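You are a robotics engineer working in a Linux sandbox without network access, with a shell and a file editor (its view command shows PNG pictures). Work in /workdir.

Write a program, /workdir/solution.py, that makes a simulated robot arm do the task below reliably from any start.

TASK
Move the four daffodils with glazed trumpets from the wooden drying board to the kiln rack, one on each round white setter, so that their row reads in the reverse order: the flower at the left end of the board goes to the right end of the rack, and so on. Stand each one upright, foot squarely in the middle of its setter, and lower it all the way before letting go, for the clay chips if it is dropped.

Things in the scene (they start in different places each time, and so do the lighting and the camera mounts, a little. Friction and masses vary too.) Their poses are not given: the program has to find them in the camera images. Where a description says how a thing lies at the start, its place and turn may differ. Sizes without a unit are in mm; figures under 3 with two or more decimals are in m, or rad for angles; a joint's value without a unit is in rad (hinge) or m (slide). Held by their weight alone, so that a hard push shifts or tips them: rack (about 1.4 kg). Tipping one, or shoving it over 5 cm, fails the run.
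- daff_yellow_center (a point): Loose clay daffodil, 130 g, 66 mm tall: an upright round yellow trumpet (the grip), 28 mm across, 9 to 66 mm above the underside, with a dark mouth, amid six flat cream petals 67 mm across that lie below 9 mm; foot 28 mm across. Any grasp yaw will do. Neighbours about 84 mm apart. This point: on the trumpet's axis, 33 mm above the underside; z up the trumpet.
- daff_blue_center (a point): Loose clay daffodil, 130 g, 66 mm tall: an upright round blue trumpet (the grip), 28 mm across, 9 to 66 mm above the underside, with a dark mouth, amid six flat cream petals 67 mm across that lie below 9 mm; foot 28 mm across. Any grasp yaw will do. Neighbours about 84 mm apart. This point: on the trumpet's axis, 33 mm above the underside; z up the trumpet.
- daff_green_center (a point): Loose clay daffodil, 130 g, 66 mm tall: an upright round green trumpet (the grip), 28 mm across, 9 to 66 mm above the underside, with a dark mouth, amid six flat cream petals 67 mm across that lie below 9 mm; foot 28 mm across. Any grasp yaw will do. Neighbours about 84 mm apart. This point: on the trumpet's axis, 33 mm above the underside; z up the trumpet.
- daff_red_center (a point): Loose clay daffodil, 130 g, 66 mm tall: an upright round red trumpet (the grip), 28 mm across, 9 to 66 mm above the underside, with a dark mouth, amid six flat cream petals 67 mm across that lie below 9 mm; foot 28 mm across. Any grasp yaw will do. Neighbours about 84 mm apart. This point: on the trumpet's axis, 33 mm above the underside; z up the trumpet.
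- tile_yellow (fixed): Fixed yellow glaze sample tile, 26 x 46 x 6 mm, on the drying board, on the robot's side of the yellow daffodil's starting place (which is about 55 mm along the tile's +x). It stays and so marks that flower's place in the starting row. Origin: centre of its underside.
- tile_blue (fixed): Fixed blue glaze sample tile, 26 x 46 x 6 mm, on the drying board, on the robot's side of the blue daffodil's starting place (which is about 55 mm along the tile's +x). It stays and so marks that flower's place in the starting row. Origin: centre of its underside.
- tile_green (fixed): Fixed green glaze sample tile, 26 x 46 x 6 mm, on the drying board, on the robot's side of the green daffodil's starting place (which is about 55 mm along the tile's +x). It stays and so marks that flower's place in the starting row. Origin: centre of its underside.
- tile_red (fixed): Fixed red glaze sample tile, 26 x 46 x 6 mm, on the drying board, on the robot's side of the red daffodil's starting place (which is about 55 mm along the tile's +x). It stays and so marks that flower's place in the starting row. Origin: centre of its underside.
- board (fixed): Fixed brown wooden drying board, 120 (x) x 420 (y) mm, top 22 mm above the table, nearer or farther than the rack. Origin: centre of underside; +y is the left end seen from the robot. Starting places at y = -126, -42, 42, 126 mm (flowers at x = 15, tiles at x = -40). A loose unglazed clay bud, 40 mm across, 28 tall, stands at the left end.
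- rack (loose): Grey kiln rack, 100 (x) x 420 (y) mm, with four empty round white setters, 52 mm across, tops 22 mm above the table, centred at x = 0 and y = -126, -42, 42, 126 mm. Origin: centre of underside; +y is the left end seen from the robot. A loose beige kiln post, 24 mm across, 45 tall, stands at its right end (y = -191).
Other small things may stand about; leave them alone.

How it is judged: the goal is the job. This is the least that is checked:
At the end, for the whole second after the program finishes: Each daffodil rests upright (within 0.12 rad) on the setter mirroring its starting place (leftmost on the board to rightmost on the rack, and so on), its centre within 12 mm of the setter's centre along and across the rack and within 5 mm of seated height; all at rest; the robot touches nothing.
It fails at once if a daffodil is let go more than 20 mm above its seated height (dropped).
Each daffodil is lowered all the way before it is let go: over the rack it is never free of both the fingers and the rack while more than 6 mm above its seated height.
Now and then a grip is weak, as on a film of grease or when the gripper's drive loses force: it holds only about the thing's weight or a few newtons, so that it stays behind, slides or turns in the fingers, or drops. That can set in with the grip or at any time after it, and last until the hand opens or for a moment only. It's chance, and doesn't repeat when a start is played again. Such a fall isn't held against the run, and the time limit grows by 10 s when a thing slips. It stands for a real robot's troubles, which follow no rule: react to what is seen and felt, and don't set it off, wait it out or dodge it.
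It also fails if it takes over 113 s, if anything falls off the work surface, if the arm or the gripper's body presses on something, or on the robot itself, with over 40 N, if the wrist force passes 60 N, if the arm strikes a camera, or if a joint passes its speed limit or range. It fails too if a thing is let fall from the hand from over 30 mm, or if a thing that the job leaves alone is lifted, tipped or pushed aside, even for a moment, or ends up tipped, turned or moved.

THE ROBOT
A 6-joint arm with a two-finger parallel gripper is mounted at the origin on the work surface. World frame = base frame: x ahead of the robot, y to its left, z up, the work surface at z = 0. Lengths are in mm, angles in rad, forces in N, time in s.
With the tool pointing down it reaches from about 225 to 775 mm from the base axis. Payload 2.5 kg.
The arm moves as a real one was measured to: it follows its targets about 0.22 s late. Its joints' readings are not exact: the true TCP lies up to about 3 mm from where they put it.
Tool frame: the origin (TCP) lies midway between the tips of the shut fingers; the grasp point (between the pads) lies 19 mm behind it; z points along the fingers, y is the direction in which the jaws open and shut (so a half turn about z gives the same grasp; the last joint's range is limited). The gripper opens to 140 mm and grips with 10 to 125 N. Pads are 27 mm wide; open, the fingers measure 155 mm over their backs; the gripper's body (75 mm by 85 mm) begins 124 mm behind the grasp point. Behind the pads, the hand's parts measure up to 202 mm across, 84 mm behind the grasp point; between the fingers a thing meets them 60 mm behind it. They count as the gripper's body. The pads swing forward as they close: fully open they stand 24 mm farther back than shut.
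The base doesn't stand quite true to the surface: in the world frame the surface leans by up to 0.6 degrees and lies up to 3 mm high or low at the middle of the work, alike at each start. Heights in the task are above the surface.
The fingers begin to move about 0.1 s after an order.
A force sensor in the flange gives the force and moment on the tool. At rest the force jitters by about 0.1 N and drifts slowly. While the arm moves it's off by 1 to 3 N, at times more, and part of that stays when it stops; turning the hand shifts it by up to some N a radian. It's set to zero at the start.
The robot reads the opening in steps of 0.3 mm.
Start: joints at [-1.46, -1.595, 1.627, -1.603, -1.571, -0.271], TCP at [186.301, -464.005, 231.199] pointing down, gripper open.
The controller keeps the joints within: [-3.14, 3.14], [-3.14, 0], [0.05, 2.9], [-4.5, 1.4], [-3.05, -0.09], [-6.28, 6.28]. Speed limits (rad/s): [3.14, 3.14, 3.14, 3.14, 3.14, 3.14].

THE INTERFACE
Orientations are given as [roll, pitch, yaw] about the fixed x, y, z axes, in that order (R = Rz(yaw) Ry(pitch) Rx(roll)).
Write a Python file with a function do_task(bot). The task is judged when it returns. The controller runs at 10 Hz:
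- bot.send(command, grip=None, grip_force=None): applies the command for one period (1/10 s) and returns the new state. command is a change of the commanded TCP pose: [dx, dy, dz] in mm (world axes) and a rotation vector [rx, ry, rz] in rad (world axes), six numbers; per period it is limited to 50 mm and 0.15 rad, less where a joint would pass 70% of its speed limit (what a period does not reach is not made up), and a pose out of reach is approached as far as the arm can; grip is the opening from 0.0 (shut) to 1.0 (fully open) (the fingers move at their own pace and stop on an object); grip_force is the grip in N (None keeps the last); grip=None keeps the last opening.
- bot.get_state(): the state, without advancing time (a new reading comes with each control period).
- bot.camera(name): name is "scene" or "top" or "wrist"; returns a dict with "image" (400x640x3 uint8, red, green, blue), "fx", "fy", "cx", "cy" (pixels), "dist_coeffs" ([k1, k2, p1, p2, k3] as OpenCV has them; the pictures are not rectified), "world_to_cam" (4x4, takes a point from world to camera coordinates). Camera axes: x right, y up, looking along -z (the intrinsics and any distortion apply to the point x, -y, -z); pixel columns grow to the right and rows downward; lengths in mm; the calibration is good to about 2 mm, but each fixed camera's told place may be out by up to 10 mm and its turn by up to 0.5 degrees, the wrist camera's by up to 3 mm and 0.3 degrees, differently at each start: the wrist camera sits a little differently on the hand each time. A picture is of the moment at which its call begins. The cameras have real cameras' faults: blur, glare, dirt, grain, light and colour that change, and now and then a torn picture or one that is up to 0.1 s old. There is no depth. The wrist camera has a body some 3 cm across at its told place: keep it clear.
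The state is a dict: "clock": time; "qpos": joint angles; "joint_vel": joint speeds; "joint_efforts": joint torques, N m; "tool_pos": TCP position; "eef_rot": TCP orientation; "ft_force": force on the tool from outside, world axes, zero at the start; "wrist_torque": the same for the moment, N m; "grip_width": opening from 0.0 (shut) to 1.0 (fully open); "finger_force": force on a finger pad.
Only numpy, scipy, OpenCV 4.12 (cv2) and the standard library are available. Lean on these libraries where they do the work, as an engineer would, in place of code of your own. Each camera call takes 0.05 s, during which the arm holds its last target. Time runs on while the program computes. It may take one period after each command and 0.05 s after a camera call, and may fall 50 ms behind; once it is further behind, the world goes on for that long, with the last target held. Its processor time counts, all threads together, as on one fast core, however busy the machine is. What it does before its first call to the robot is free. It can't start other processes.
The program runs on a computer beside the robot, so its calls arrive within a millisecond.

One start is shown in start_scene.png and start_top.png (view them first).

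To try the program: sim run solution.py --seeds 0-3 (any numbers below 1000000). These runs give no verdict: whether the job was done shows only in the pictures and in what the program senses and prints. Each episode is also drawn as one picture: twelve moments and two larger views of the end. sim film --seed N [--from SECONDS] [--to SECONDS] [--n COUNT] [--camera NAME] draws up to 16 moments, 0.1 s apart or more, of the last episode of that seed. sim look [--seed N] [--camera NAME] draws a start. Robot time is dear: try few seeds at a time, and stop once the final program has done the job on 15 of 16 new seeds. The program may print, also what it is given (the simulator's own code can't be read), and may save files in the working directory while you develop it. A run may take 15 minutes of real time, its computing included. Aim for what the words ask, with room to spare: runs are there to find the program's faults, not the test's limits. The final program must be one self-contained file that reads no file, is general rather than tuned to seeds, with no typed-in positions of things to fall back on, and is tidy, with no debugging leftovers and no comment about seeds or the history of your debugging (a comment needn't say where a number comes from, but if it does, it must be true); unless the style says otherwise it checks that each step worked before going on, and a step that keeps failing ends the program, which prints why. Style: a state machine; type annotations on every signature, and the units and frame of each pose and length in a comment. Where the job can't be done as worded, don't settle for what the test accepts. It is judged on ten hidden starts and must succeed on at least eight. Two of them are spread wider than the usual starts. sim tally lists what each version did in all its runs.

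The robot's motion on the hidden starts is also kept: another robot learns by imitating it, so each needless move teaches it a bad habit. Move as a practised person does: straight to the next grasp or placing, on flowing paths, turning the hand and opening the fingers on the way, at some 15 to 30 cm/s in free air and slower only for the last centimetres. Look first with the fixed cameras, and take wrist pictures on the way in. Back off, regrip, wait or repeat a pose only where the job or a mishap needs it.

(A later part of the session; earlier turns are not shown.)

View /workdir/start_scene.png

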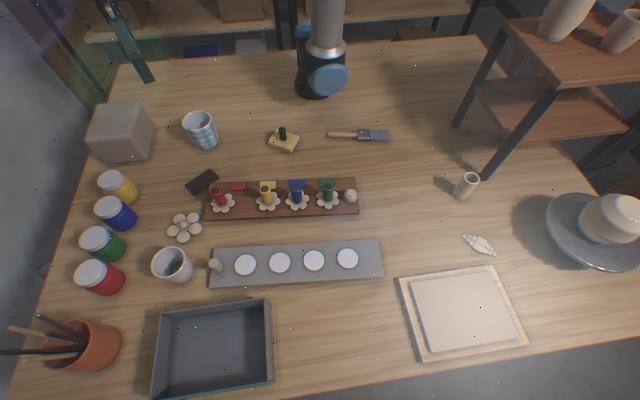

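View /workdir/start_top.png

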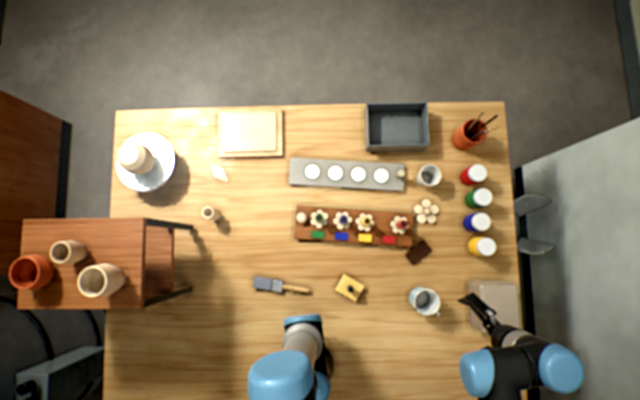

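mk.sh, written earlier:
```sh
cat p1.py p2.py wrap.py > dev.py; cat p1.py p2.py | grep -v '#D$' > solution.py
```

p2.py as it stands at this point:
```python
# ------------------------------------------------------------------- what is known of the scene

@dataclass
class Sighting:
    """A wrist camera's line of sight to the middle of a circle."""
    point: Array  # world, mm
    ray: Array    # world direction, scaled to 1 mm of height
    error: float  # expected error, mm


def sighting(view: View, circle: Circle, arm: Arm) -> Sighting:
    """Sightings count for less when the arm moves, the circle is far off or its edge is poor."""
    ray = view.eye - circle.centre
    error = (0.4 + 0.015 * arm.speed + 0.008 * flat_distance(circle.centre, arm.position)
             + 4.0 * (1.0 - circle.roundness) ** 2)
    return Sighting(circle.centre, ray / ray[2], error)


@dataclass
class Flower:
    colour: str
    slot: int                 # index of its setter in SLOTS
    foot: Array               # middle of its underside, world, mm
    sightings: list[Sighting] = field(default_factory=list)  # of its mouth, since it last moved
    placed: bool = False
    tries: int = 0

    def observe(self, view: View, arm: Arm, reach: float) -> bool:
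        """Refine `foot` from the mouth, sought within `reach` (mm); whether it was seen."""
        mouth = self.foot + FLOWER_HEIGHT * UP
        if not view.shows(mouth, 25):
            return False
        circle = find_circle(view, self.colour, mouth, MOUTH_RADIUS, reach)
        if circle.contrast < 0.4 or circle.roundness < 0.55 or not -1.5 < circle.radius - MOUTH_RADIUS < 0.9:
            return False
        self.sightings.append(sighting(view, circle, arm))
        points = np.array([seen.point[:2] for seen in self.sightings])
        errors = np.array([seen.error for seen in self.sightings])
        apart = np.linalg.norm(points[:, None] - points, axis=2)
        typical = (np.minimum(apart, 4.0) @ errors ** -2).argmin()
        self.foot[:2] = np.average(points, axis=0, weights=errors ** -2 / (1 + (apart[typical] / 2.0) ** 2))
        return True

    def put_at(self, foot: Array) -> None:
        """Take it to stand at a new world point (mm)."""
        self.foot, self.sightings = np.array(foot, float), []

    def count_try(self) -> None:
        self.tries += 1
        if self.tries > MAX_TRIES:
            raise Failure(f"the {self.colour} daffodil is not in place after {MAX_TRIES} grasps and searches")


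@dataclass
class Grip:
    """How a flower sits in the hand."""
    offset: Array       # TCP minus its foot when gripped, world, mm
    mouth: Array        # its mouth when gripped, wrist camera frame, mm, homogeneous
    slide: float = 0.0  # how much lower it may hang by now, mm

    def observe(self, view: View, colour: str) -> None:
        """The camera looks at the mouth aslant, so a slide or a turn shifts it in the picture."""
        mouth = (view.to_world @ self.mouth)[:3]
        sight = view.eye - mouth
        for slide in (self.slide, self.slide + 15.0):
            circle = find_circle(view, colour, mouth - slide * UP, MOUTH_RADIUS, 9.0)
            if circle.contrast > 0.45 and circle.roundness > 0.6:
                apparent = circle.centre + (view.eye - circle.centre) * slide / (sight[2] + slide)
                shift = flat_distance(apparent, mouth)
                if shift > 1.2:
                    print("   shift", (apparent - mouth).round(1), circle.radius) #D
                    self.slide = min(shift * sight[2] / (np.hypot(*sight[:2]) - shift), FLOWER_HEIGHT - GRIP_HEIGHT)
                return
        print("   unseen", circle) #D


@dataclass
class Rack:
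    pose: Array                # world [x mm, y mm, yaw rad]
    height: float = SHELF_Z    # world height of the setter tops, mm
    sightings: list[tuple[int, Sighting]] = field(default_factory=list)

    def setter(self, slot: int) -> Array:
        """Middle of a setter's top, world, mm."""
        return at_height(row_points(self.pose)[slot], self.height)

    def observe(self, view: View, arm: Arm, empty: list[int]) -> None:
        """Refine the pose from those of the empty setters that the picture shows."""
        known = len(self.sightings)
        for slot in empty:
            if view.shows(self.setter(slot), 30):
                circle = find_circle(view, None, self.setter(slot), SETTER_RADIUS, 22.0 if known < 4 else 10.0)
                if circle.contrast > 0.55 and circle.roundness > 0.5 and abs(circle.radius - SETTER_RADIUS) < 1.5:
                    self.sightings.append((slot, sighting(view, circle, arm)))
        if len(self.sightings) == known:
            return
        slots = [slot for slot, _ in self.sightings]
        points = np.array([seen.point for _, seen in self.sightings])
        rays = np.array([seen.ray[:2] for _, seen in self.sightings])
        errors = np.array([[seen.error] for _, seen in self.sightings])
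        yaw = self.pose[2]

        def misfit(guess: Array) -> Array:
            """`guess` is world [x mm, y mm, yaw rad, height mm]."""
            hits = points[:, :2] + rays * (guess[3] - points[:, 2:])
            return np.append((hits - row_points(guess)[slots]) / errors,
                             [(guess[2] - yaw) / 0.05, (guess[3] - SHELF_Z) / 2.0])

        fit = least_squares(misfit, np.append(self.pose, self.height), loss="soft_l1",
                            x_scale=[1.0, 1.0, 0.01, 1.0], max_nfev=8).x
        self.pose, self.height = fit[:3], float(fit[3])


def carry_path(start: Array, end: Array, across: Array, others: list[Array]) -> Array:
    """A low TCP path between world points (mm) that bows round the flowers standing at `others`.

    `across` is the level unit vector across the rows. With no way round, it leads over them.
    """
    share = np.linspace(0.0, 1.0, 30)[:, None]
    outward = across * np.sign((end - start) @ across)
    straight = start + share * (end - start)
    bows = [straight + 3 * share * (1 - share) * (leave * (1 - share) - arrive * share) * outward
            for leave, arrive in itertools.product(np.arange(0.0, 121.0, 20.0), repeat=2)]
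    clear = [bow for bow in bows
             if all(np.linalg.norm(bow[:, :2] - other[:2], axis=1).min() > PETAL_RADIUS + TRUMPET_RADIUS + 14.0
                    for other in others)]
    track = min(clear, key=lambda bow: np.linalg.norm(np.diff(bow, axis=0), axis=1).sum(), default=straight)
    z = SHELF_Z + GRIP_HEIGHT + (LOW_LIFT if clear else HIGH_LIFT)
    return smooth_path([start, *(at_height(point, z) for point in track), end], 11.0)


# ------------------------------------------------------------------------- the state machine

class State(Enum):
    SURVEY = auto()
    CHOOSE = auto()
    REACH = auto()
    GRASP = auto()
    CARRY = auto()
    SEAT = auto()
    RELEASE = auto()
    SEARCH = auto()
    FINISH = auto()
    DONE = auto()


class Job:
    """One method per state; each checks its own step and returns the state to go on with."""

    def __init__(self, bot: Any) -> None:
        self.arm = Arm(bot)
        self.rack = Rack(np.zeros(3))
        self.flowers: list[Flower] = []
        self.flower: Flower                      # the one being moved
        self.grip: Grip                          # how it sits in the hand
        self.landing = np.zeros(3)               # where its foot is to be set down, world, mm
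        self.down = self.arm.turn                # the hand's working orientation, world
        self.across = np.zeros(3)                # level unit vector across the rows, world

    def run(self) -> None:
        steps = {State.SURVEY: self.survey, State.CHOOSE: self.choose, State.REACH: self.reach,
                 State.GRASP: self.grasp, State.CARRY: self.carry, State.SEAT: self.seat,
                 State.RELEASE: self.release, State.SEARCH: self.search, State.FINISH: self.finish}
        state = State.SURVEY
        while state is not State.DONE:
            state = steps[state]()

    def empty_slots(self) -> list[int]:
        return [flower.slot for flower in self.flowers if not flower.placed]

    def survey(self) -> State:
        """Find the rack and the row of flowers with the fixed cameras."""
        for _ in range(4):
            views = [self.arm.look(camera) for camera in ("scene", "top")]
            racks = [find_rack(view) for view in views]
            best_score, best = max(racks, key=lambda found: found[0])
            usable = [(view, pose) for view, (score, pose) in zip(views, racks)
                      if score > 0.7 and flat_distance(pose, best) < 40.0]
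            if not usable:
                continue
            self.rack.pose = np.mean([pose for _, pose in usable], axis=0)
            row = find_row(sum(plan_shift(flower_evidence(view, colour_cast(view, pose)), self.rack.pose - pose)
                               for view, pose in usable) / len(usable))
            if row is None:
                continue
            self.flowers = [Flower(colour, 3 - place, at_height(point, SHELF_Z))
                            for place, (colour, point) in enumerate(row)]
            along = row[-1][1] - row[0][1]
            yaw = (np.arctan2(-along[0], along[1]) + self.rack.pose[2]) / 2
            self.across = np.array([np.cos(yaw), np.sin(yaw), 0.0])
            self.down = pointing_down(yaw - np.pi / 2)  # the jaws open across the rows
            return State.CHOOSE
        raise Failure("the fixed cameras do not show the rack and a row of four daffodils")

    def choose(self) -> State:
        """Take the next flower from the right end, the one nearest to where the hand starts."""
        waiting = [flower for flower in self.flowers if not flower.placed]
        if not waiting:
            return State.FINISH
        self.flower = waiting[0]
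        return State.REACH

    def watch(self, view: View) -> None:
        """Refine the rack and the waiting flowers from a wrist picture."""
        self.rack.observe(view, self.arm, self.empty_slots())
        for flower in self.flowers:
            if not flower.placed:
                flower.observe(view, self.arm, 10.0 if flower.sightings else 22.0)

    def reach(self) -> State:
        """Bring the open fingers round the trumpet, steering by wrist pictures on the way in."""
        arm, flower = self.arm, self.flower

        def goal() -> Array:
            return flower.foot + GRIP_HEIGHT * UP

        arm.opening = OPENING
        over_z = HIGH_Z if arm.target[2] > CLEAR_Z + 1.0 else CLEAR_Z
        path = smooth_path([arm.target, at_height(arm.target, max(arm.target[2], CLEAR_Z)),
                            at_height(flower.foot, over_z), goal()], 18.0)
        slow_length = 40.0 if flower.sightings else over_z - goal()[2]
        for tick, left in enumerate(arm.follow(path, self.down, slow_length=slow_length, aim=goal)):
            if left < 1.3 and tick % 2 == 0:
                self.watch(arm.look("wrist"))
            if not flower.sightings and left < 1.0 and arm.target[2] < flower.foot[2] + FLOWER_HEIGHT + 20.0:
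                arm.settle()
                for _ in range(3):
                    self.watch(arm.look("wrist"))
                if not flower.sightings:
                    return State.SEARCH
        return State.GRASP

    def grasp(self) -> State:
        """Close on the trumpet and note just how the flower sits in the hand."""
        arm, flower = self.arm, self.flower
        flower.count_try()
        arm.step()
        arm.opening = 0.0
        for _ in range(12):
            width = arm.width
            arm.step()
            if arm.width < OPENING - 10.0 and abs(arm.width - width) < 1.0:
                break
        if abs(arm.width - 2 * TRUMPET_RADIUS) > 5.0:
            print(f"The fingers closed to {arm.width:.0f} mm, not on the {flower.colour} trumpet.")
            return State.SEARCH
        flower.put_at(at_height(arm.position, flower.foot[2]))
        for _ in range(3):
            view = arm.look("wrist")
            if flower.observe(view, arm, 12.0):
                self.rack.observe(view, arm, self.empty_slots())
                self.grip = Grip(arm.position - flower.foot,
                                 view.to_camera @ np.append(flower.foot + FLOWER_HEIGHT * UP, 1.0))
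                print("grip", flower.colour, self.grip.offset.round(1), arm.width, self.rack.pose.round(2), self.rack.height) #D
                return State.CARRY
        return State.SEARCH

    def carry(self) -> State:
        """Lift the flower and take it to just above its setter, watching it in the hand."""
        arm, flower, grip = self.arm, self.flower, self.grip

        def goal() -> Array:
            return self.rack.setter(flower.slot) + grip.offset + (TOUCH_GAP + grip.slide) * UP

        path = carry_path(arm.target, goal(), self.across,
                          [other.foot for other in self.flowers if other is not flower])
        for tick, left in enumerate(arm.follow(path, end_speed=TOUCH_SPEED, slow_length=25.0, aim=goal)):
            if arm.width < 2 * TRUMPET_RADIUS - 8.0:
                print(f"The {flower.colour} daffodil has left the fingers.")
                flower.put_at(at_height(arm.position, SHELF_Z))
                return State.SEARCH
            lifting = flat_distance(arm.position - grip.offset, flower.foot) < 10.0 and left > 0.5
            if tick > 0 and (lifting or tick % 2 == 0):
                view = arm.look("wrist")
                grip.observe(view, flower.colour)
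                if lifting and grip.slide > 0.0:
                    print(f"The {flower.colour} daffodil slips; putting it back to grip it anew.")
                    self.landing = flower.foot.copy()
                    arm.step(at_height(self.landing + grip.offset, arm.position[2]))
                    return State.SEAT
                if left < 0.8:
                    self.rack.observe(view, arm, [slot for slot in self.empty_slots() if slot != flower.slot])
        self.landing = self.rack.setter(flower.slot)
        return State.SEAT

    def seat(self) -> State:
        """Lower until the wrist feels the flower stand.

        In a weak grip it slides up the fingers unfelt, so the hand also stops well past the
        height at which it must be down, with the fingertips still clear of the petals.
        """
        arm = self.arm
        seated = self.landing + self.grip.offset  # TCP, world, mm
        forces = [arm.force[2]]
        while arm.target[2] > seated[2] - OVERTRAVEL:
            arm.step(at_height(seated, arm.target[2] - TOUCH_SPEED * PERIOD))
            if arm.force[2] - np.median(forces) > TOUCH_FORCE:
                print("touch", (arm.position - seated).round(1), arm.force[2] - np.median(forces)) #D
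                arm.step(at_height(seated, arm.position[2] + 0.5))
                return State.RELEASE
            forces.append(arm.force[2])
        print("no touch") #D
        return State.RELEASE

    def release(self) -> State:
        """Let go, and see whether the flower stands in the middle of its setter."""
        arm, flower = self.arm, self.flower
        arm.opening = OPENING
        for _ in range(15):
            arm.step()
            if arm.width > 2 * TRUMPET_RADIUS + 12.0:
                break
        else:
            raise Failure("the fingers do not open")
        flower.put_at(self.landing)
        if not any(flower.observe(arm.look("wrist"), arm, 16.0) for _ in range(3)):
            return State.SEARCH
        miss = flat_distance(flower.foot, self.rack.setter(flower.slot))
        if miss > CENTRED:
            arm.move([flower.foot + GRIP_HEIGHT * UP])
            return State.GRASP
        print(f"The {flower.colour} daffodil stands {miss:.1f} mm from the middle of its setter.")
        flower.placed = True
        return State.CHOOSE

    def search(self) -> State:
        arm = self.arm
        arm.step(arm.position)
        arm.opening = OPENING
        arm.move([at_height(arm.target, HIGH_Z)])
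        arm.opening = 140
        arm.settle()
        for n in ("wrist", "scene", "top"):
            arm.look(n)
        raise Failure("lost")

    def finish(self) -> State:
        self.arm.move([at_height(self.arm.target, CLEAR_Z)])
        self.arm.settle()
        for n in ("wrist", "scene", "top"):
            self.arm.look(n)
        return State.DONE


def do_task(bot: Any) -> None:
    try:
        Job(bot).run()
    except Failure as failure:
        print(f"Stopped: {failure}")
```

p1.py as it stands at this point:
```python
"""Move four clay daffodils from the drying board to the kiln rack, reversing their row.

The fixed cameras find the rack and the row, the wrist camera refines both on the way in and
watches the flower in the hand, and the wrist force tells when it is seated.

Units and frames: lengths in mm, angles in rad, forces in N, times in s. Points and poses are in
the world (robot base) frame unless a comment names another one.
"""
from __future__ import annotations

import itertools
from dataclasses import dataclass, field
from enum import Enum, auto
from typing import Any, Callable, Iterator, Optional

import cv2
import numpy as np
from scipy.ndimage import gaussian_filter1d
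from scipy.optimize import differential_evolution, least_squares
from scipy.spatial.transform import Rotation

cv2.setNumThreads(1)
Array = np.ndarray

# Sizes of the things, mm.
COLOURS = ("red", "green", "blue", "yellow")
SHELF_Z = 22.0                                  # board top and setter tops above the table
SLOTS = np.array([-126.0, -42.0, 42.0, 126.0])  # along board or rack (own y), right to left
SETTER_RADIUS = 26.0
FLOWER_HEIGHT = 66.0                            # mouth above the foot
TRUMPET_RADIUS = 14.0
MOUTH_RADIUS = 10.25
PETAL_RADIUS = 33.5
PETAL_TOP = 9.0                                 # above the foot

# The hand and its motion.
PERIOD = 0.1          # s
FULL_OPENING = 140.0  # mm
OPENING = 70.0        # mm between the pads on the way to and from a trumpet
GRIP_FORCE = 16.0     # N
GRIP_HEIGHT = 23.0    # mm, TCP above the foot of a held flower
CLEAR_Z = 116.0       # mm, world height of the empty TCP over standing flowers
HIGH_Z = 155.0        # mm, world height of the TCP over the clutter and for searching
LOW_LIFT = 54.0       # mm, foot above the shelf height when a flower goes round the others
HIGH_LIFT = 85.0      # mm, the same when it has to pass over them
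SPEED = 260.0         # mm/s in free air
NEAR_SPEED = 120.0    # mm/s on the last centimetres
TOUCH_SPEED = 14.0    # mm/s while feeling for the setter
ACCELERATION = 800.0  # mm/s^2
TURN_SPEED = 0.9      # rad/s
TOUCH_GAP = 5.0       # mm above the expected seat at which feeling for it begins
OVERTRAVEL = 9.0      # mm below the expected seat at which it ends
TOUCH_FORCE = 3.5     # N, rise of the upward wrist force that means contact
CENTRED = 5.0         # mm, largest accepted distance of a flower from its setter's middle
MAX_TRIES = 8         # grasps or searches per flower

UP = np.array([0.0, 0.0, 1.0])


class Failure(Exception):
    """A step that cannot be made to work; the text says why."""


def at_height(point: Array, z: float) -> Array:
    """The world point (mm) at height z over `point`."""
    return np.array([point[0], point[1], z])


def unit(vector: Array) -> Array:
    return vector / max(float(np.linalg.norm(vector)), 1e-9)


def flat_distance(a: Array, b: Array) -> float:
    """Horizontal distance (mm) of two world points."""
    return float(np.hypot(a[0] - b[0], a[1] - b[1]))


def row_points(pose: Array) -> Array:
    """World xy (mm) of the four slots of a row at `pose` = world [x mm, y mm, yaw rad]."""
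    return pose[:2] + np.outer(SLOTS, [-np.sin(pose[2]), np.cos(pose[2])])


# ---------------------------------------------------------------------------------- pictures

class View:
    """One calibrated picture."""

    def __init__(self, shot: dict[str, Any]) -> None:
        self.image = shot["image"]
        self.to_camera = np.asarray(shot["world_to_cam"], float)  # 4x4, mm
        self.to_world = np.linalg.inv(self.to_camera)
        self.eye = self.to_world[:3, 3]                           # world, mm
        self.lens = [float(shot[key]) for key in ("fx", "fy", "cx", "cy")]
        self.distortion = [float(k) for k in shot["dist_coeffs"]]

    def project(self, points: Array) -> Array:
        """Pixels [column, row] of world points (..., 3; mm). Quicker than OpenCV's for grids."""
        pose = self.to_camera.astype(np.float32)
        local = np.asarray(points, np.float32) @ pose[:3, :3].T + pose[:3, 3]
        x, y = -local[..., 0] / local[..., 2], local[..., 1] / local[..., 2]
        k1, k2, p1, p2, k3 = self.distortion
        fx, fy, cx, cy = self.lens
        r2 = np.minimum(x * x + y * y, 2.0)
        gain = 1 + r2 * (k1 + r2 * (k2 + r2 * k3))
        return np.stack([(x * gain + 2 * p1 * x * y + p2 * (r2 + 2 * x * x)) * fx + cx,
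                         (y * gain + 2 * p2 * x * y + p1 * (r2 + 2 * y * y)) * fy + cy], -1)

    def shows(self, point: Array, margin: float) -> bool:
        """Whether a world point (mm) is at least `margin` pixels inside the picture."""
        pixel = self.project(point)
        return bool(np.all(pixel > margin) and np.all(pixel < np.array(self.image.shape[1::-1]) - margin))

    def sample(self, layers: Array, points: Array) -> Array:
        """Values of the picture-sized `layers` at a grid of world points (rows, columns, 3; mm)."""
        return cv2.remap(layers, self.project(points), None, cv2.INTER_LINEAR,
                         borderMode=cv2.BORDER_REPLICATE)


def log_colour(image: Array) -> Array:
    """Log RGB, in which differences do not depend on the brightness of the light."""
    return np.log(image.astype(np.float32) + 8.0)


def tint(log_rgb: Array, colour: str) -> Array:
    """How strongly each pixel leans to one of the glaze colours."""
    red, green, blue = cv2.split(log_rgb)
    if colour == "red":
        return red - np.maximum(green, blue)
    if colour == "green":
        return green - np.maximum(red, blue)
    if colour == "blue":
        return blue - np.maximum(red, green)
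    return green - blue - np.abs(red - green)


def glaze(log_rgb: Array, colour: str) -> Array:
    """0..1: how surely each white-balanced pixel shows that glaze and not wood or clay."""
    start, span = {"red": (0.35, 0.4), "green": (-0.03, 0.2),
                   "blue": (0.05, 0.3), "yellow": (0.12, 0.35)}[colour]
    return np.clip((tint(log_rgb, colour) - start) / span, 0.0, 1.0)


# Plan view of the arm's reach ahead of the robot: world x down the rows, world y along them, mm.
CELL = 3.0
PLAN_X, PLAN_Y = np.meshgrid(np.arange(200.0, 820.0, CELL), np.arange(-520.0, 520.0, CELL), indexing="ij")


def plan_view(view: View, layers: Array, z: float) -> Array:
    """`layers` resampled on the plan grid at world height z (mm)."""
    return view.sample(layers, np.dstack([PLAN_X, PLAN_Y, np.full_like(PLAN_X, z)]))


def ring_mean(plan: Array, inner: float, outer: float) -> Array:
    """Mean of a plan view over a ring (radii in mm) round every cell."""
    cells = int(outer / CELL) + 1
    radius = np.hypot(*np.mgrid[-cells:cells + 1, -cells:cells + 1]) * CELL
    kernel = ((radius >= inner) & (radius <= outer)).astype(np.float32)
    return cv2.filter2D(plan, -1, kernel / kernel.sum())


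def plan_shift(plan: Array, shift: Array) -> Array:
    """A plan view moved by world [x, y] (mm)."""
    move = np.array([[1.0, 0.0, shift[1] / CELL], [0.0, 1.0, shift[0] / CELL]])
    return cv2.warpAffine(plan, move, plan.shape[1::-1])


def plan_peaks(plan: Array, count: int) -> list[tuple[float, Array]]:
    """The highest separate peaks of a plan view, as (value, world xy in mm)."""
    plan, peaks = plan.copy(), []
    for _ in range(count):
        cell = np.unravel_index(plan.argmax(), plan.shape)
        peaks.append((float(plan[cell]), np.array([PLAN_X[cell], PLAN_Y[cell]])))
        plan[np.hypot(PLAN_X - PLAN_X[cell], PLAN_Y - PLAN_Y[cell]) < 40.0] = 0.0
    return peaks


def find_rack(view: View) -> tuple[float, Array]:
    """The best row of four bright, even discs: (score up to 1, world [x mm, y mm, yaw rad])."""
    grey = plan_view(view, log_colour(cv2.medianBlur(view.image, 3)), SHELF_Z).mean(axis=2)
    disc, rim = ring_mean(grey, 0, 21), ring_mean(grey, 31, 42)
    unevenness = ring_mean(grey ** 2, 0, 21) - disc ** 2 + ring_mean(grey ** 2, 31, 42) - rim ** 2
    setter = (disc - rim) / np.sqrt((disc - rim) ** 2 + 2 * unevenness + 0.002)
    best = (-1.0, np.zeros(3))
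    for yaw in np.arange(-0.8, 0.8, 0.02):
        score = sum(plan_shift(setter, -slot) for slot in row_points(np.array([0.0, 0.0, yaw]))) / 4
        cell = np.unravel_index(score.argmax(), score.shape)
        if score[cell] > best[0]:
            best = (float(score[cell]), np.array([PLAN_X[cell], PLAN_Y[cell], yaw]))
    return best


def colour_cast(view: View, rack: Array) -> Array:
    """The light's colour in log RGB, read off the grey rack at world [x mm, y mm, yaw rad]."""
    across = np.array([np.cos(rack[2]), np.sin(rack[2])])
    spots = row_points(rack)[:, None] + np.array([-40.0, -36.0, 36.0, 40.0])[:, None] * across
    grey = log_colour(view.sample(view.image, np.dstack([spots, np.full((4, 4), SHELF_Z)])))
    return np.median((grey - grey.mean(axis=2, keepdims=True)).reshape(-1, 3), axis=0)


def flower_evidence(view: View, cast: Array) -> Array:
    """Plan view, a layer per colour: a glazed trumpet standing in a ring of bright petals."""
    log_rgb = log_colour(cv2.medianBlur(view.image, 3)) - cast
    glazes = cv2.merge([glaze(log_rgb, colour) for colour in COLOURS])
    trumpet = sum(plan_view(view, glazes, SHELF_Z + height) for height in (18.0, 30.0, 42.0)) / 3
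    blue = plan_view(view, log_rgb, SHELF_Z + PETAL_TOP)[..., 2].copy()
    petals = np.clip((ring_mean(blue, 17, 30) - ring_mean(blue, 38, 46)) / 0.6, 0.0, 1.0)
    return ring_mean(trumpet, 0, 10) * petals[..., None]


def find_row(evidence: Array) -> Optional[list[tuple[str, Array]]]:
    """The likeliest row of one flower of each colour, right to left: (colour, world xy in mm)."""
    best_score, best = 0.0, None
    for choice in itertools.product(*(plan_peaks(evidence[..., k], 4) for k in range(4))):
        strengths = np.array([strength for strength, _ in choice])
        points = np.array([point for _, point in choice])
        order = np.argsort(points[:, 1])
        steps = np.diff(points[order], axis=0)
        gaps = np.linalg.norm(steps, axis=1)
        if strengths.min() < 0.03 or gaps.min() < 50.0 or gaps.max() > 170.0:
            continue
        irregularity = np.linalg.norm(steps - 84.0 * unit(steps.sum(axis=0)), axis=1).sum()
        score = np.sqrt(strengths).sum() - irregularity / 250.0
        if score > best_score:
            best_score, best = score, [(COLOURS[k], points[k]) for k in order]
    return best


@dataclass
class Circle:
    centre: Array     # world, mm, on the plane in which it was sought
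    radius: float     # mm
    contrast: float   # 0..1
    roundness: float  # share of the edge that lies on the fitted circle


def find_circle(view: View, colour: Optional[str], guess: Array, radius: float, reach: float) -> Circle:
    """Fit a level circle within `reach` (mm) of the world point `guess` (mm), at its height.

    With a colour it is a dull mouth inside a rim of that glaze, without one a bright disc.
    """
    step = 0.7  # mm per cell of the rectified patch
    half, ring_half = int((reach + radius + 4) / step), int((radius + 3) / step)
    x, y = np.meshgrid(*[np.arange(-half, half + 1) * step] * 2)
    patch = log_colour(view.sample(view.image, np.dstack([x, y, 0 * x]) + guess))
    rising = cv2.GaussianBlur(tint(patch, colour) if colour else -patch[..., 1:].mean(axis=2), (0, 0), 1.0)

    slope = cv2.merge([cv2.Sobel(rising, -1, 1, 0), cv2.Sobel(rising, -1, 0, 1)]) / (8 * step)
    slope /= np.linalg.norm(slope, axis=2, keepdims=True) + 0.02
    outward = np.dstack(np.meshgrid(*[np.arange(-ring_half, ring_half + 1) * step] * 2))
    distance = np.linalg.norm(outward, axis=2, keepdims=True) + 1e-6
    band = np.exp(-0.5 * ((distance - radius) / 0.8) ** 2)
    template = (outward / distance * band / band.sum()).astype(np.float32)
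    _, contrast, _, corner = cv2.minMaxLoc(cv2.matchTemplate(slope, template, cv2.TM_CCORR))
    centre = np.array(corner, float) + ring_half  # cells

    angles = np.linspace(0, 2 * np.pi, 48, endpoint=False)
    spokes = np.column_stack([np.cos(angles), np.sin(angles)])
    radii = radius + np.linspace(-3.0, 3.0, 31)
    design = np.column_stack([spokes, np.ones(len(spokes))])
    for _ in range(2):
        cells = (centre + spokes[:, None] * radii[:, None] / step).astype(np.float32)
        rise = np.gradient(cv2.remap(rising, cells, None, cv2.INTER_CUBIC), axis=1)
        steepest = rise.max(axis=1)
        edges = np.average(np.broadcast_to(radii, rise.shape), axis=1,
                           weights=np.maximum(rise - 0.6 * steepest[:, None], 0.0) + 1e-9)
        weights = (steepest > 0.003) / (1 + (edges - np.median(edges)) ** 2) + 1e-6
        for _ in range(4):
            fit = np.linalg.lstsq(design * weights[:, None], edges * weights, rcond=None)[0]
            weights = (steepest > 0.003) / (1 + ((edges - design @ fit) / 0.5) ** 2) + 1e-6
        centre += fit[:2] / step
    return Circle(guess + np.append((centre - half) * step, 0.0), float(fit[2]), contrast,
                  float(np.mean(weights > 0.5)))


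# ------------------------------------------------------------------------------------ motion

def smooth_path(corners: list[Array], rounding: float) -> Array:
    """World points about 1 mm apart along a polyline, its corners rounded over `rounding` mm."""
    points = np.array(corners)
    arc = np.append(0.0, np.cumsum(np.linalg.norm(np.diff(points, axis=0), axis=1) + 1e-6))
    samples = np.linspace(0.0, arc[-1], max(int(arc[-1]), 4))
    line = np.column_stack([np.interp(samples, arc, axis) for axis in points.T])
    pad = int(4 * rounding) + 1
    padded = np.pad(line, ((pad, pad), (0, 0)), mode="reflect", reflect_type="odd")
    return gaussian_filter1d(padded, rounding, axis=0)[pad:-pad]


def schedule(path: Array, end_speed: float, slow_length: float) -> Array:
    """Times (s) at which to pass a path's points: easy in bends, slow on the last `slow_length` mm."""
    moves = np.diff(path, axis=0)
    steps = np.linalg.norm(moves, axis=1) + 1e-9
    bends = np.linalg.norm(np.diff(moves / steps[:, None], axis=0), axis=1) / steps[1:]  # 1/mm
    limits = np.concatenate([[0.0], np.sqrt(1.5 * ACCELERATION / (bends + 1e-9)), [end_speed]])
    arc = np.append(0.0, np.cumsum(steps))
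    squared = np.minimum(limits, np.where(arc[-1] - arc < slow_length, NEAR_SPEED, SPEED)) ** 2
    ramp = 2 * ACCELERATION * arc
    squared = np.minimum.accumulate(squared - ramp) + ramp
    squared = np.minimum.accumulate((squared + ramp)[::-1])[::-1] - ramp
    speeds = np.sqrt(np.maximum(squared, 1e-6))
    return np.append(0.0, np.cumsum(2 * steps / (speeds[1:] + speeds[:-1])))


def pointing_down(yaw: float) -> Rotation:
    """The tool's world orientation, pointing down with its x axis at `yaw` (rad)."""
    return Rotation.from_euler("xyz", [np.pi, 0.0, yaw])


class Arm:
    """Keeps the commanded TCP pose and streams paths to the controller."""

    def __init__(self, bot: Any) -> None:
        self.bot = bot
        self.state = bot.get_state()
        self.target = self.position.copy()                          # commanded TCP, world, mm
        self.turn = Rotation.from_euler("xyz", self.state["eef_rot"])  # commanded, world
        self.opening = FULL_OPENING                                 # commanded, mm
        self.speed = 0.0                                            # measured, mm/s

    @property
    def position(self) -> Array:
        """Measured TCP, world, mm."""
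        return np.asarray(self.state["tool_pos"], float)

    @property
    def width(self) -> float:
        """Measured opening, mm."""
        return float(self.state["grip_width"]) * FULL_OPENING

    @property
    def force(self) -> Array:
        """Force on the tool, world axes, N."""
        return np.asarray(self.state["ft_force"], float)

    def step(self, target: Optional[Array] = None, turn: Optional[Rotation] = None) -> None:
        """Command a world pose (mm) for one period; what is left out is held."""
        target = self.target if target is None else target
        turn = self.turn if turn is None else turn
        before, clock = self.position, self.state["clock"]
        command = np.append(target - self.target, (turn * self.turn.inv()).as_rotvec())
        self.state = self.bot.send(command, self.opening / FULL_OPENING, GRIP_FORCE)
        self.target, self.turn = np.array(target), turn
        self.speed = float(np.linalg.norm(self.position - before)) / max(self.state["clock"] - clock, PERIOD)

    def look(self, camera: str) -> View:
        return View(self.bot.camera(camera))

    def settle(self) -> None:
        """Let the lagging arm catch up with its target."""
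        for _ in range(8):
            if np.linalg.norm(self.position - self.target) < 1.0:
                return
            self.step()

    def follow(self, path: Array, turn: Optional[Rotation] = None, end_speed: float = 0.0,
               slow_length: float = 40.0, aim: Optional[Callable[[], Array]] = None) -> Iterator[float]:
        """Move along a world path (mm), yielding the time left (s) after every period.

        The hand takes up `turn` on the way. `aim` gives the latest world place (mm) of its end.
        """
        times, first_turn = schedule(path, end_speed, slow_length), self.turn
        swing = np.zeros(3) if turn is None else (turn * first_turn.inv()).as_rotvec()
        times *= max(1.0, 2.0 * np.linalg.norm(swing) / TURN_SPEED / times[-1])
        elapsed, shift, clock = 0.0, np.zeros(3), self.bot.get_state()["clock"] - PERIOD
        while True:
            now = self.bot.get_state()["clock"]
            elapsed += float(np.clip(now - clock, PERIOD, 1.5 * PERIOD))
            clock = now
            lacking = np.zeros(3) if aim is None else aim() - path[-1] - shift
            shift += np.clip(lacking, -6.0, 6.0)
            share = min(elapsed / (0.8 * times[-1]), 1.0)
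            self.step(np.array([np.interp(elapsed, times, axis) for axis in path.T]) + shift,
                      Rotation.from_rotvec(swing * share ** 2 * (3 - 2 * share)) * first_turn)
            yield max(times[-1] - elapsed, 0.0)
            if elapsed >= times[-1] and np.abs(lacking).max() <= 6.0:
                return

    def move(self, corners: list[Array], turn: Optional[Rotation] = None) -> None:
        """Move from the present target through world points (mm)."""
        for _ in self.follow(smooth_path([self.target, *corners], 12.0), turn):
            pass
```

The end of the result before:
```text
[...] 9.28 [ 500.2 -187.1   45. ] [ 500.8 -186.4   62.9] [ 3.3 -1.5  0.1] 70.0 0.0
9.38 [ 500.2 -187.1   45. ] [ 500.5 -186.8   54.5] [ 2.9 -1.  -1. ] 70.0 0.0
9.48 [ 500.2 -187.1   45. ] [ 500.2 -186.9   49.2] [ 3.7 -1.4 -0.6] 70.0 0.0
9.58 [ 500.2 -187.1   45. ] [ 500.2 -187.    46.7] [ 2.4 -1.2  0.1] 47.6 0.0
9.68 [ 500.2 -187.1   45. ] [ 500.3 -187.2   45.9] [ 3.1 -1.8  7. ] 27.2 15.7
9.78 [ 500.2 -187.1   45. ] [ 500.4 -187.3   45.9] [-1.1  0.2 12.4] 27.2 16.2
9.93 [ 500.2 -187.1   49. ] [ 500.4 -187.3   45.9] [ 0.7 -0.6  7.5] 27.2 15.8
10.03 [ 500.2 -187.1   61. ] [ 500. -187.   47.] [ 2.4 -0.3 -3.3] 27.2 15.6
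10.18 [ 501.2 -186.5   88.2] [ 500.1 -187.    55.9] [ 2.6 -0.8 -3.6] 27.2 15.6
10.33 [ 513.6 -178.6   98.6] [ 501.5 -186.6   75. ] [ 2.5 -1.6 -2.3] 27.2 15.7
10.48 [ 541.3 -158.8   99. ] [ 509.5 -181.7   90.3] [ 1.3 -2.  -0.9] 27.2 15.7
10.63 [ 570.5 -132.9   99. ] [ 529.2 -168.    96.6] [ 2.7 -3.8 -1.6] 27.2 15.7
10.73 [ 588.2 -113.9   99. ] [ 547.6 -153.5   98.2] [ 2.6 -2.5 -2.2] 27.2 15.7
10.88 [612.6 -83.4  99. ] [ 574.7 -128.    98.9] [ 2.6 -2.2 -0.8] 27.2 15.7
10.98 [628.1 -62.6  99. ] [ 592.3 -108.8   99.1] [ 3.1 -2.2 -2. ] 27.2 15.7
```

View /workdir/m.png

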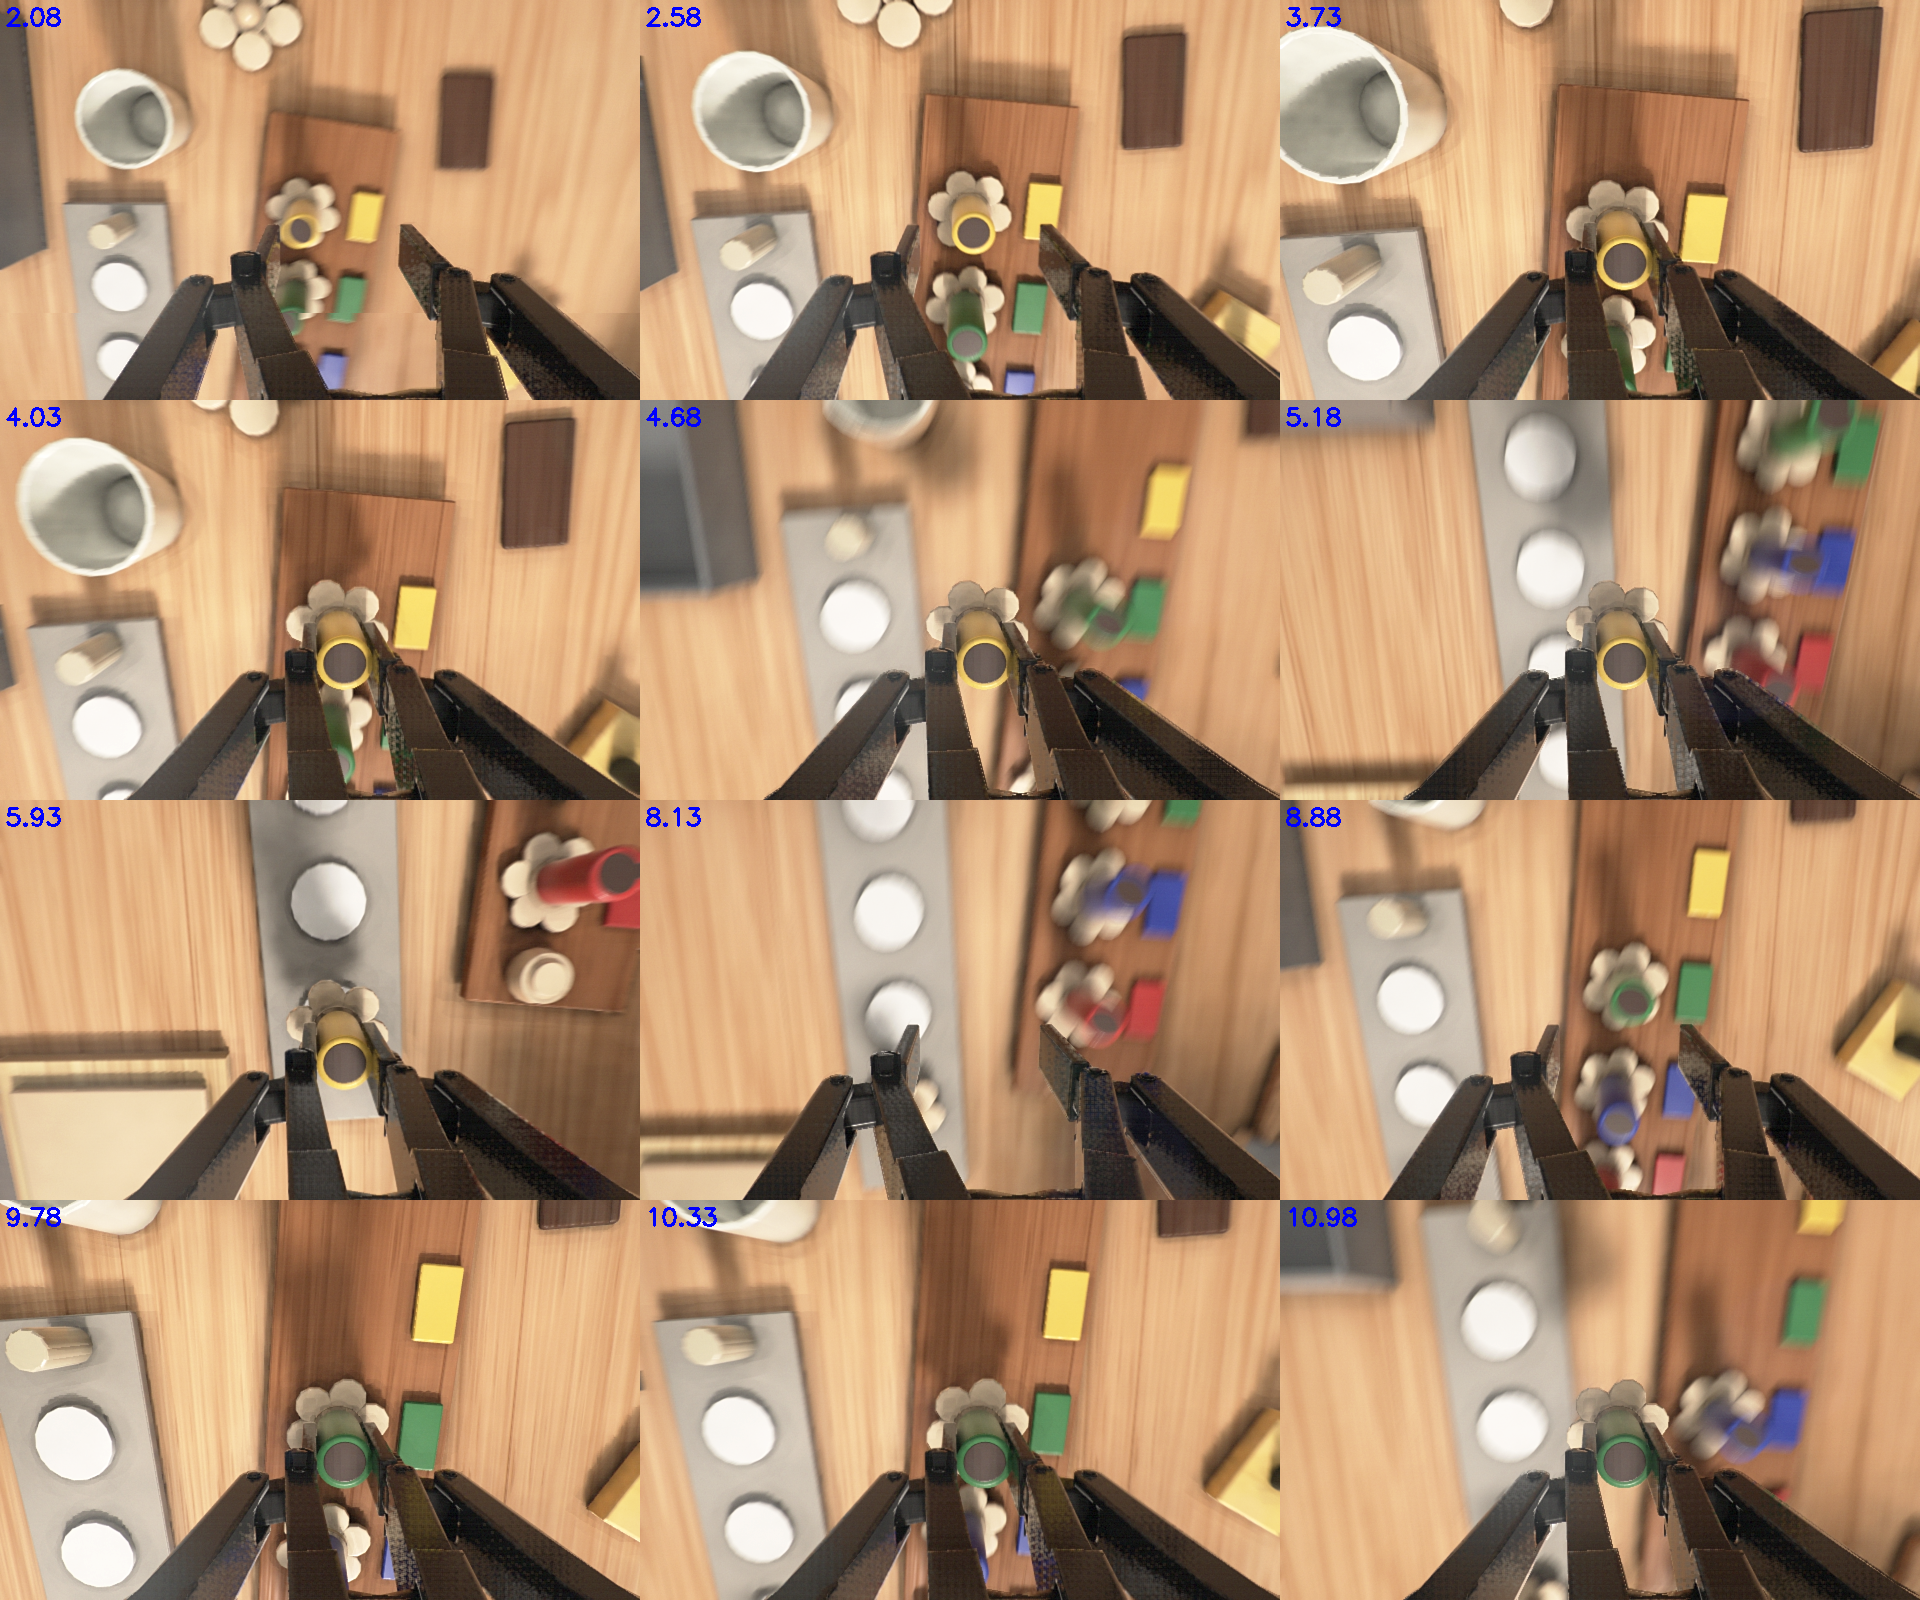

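```bash
cd /workdir; python3 - <<'E'
s=open('p2.py').read()
s=s.replace("np.arange(0.0, 121.0, 20.0)","np.arange(-60.0, 121.0, 20.0)")
s=s.replace('''        arm.opening = 0.0
        for _ in range(12):
            width = arm.width
            arm.step()
''','''        arm.opening = 0.0
        eased = arm.target + PAD_SWING * UP
        for _ in range(12):
            width = arm.width
            arm.step(eased)
''')
s=s.replace('''            return flower.foot + GRIP_HEIGHT * UP
''','''            return flower.foot + self.jaw_bias + GRIP_HEIGHT * UP
''').replace("arm.move([flower.foot + GRIP_HEIGHT * UP])","arm.move([flower.foot + self.jaw_bias + GRIP_HEIGHT * UP])")
s=s.replace('''                print("grip"''','''                self.jaw_bias = (self.grip.offset @ self.across) * self.across
                print("grip"''')
s=s.replace('''        self.across = np.zeros(3)                # level unit vector across the rows, world
''','''        self.across = np.zeros(3)                # level unit vector across the rows, world
        self.jaw_bias = np.zeros(3)              # wrist camera's error as the shut jaws show it, world, mm
''')
open('p2.py','w').write(s)
s=open('p1.py').read()
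s=s.replace("GRIP_HEIGHT = 23.0    # mm, TCP above the foot of a held flower\n","GRIP_HEIGHT = 22.0    # mm, TCP above the foot of a flower to be gripped\nPAD_SWING = 1.5       # mm the hand rises while the closing pads swing forward\n")
open('p1.py','w').write(s)
E
sh mk.sh; sim run dev.py --seeds 1-6
```

View /workdir/pics/film_15_0.png

```text
seed 1: ran (7.35 s, 0.25 s of it while the program computed)
  peaks (forces smoothed over 0.04 s; joint_speed as a share of its limit): {'wrist_N': 1.91, 'joint_speed': 0.23}
  printed:
    Stopped: lost
    d/run1799225591282048401.pkl
seed 2: ran (28.62 s, 0.23 s of it while the program computed)
  peaks (forces smoothed over 0.04 s; joint_speed as a share of its limit): {'wrist_N': 23.4, 'joint_speed': 0.28}
  printed:
    grip green [ 1.5 -0.1 23.9] 27.215999999999998 [ 6.4580e+02  1.0241e+02 -8.0000e-02] 21.9963467149563
    touch [0.1 0.  0.1] 11.719579522848015
    The green daffodil stands 0.6 mm from the middle of its setter.
    grip yellow [ 1.5  0.1 23.4] 27.215999999999998 [ 6.4747e+02  1.0305e+02 -9.0000e-02] 21.192731337083714
    touch [0.5 0.  0.5] 17.930136766024912
    The yellow daffodil stands 0.8 mm from the middle of its setter.
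    grip red [ 1.5 -0.2 23.4] 27.215999999999998 [ 6.4719e+02  1.0317e+02 -9.0000e-02] 21.095117575326256
    touch [ 0.  -0.   1.2] 9.153649359106666
    The red daffodil stands 0.7 mm from the middle of its setter.
    grip blue [ 1.5  0.1 23.8] 27.215999999999998 [ 6.4724e+02  1.0329e+02 -9.0000e-02] 20.95796348905492
       shift [ 0.4 -2.8  0. ] 9.743727595108993
    The blue daffodil slips; putting it back to grip it anew.
    no touch
    grip blue [ 1.4 -0.1 23.2] 27.215999999999998 [ 6.4724e+02  1.0329e+02 -9.0000e-02] 20.95796348905492
    touch [ 0.2 -0.1  1.4] 13.767074786268429
    The blue daffodil stands 0.7 mm from the middle of its setter.
    d/run1799225647631158997.pkl
seed 3: ran (29.87 s, 0.27 s of it while the program computed)
  peaks (forces smoothed over 0.04 s; joint_speed as a share of its limit): {'wrist_N': 30.83, 'joint_speed': 0.25}
  printed:
    grip yellow [ 1.2 -0.2 23.5] 27.215999999999998 [ 4.6826e+02  5.9700e+00 -8.0000e-02] 21.95376368557082
    touch [ 0.6  0.  -1.1] 22.69751377172225
    The yellow daffodil stands 1.3 mm from the middle of its setter.
    grip red [ 1.2  0.  23.3] 27.215999999999998 [ 4.6768e+02  5.8200e+00 -7.0000e-02] 21.80349442956276
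    touch [ 0.  -0.  -0.5] 11.98536679636197
    The red daffodil stands 0.8 mm from the middle of its setter.
    grip blue [ 1.1 -0.2 23.4] 27.215999999999998 [ 4.6756e+02  5.6100e+00 -8.0000e-02] 21.83135762910303
    touch [ 0.3 -0.1 -0.1] 17.09812492872308
    The blue daffodil stands 0.9 mm from the middle of its setter.
    grip green [ 1.1  0.1 23.5] 27.215999999999998 [ 4.6759e+02  5.5300e+00 -7.0000e-02] 21.89448983069656
       shift [ 0.8 -4.   0. ] 9.649040069525777
    The green daffodil slips; putting it back to grip it anew.
    no touch
    grip green [ 1.1 -0.  23.2] 27.215999999999998 [ 4.6759e+02  5.5300e+00 -7.0000e-02] 21.89448983069656
    touch [ 0.4 -0.3  0.1] 20.46919169367124
    The green daffodil stands 0.9 mm from the middle of its setter.
    d/run1799225649905629637.pkl
seed 4: ran (6.37 s, 0.17 s of it while the program computed)
  peaks (forces smoothed over 0.04 s; joint_speed as a share of its limit): {'wrist_N': 1.3, 'joint_speed': 0.26}
  printed:
    The fingers closed to 0 mm, not on the red trumpet.
    Stopped: lost
    d/run1799225587373027484.pkl
seed 5: ran (26.0 s, 0.3 s of it while the program computed)
  peaks (forces smoothed over 0.04 s; joint_speed as a share of its limit): {'wrist_N': 36.24, 'joint_speed': 0.25}
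  printed:
    grip green [ 1.8 -0.1 24. ] 27.215999999999998 [ 4.4477e+02  5.5750e+01 -9.0000e-02] 21.953250063875746
    touch [ 0.3  0.  -1.5] 18.97688888343803
    The green daffodil stands 1.1 mm from the middle of its setter.
    grip red [ 1.7 -0.  23.5] 27.215999999999998 [ 4.4426e+02  5.5470e+01 -9.0000e-02] 21.88686397483814
    touch [-0.1  0.  -0.5] 11.880237923777056
    The red daffodil stands 0.7 mm from the middle of its setter.
    grip blue [ 1.6  0.  23.3] 27.215999999999998 [ 4.4393e+02  5.5540e+01 -9.0000e-02] 21.572267106027873
    touch [ 0.5 -0.1  0.3] 24.857652846569334
    The blue daffodil stands 0.9 mm from the middle of its setter.
    grip yellow [ 1.8 -0.6 23.9] 27.215999999999998 [ 4.4385e+02  5.5480e+01 -9.0000e-02] 21.21323598289086
    touch [ 0. -0.  1.] 14.782251791605278
    The yellow daffodil stands 0.8 mm from the middle of its setter.
    d/run1799225649911470697.pkl
seed 6: ran (25.82 s, 0.23 s of it while the program computed)
  peaks (forces smoothed over 0.04 s; joint_speed as a share of its limit): {'wrist_N': 19.92, 'joint_speed': 0.27}
  printed:
    grip yellow [ 2.2 -0.2 23.6] 27.215999999999998 [ 6.5874e+02  1.0807e+02 -2.0000e-02] 22.01938886869266
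    touch [ 0.1  0.  -3.1] 4.085623583508215
    The yellow daffodil stands 0.3 mm from the middle of its setter.
    grip blue [ 2.1  0.5 23.5] 27.215999999999998 [ 6.6019e+02  1.0773e+02 -3.0000e-02] 22.323736062583826
    touch [0.1 0.  4.8] 15.058958987347374
    The blue daffodil stands 1.0 mm from the middle of its setter.
    grip red [ 2.1  0.1 23.5] 27.215999999999998 [ 6.5973e+02  1.0760e+02 -3.0000e-02] 22.631956371932727
    touch [ 0.  -0.  -0.5] 9.405800853690565
    The red daffodil stands 0.5 mm from the middle of its setter.
    grip green [ 2.1  0.2 23.4] 27.215999999999998 [ 6.5972e+02  1.0762e+02 -4.0000e-02] 22.75015402392282
    touch [ 0.3 -0.1 -0. ] 13.127412674827381
    The green daffodil stands 0.6 mm from the middle of its setter.
    d/run1799225656107065189.pkl
seed 1 drawn, picture: /workdir/pics/film_21_1.png
seed 2 drawn, picture: /workdir/pics/film_21_2.png
seed 3 drawn, picture: /workdir/pics/film_21_3.png
seed 4 drawn, picture: /workdir/pics/film_21_4.png
seed 5 drawn, picture: /workdir/pics/film_21_5.png
seed 6 drawn, picture: /workdir/pics/film_21_6.png
6 run
```

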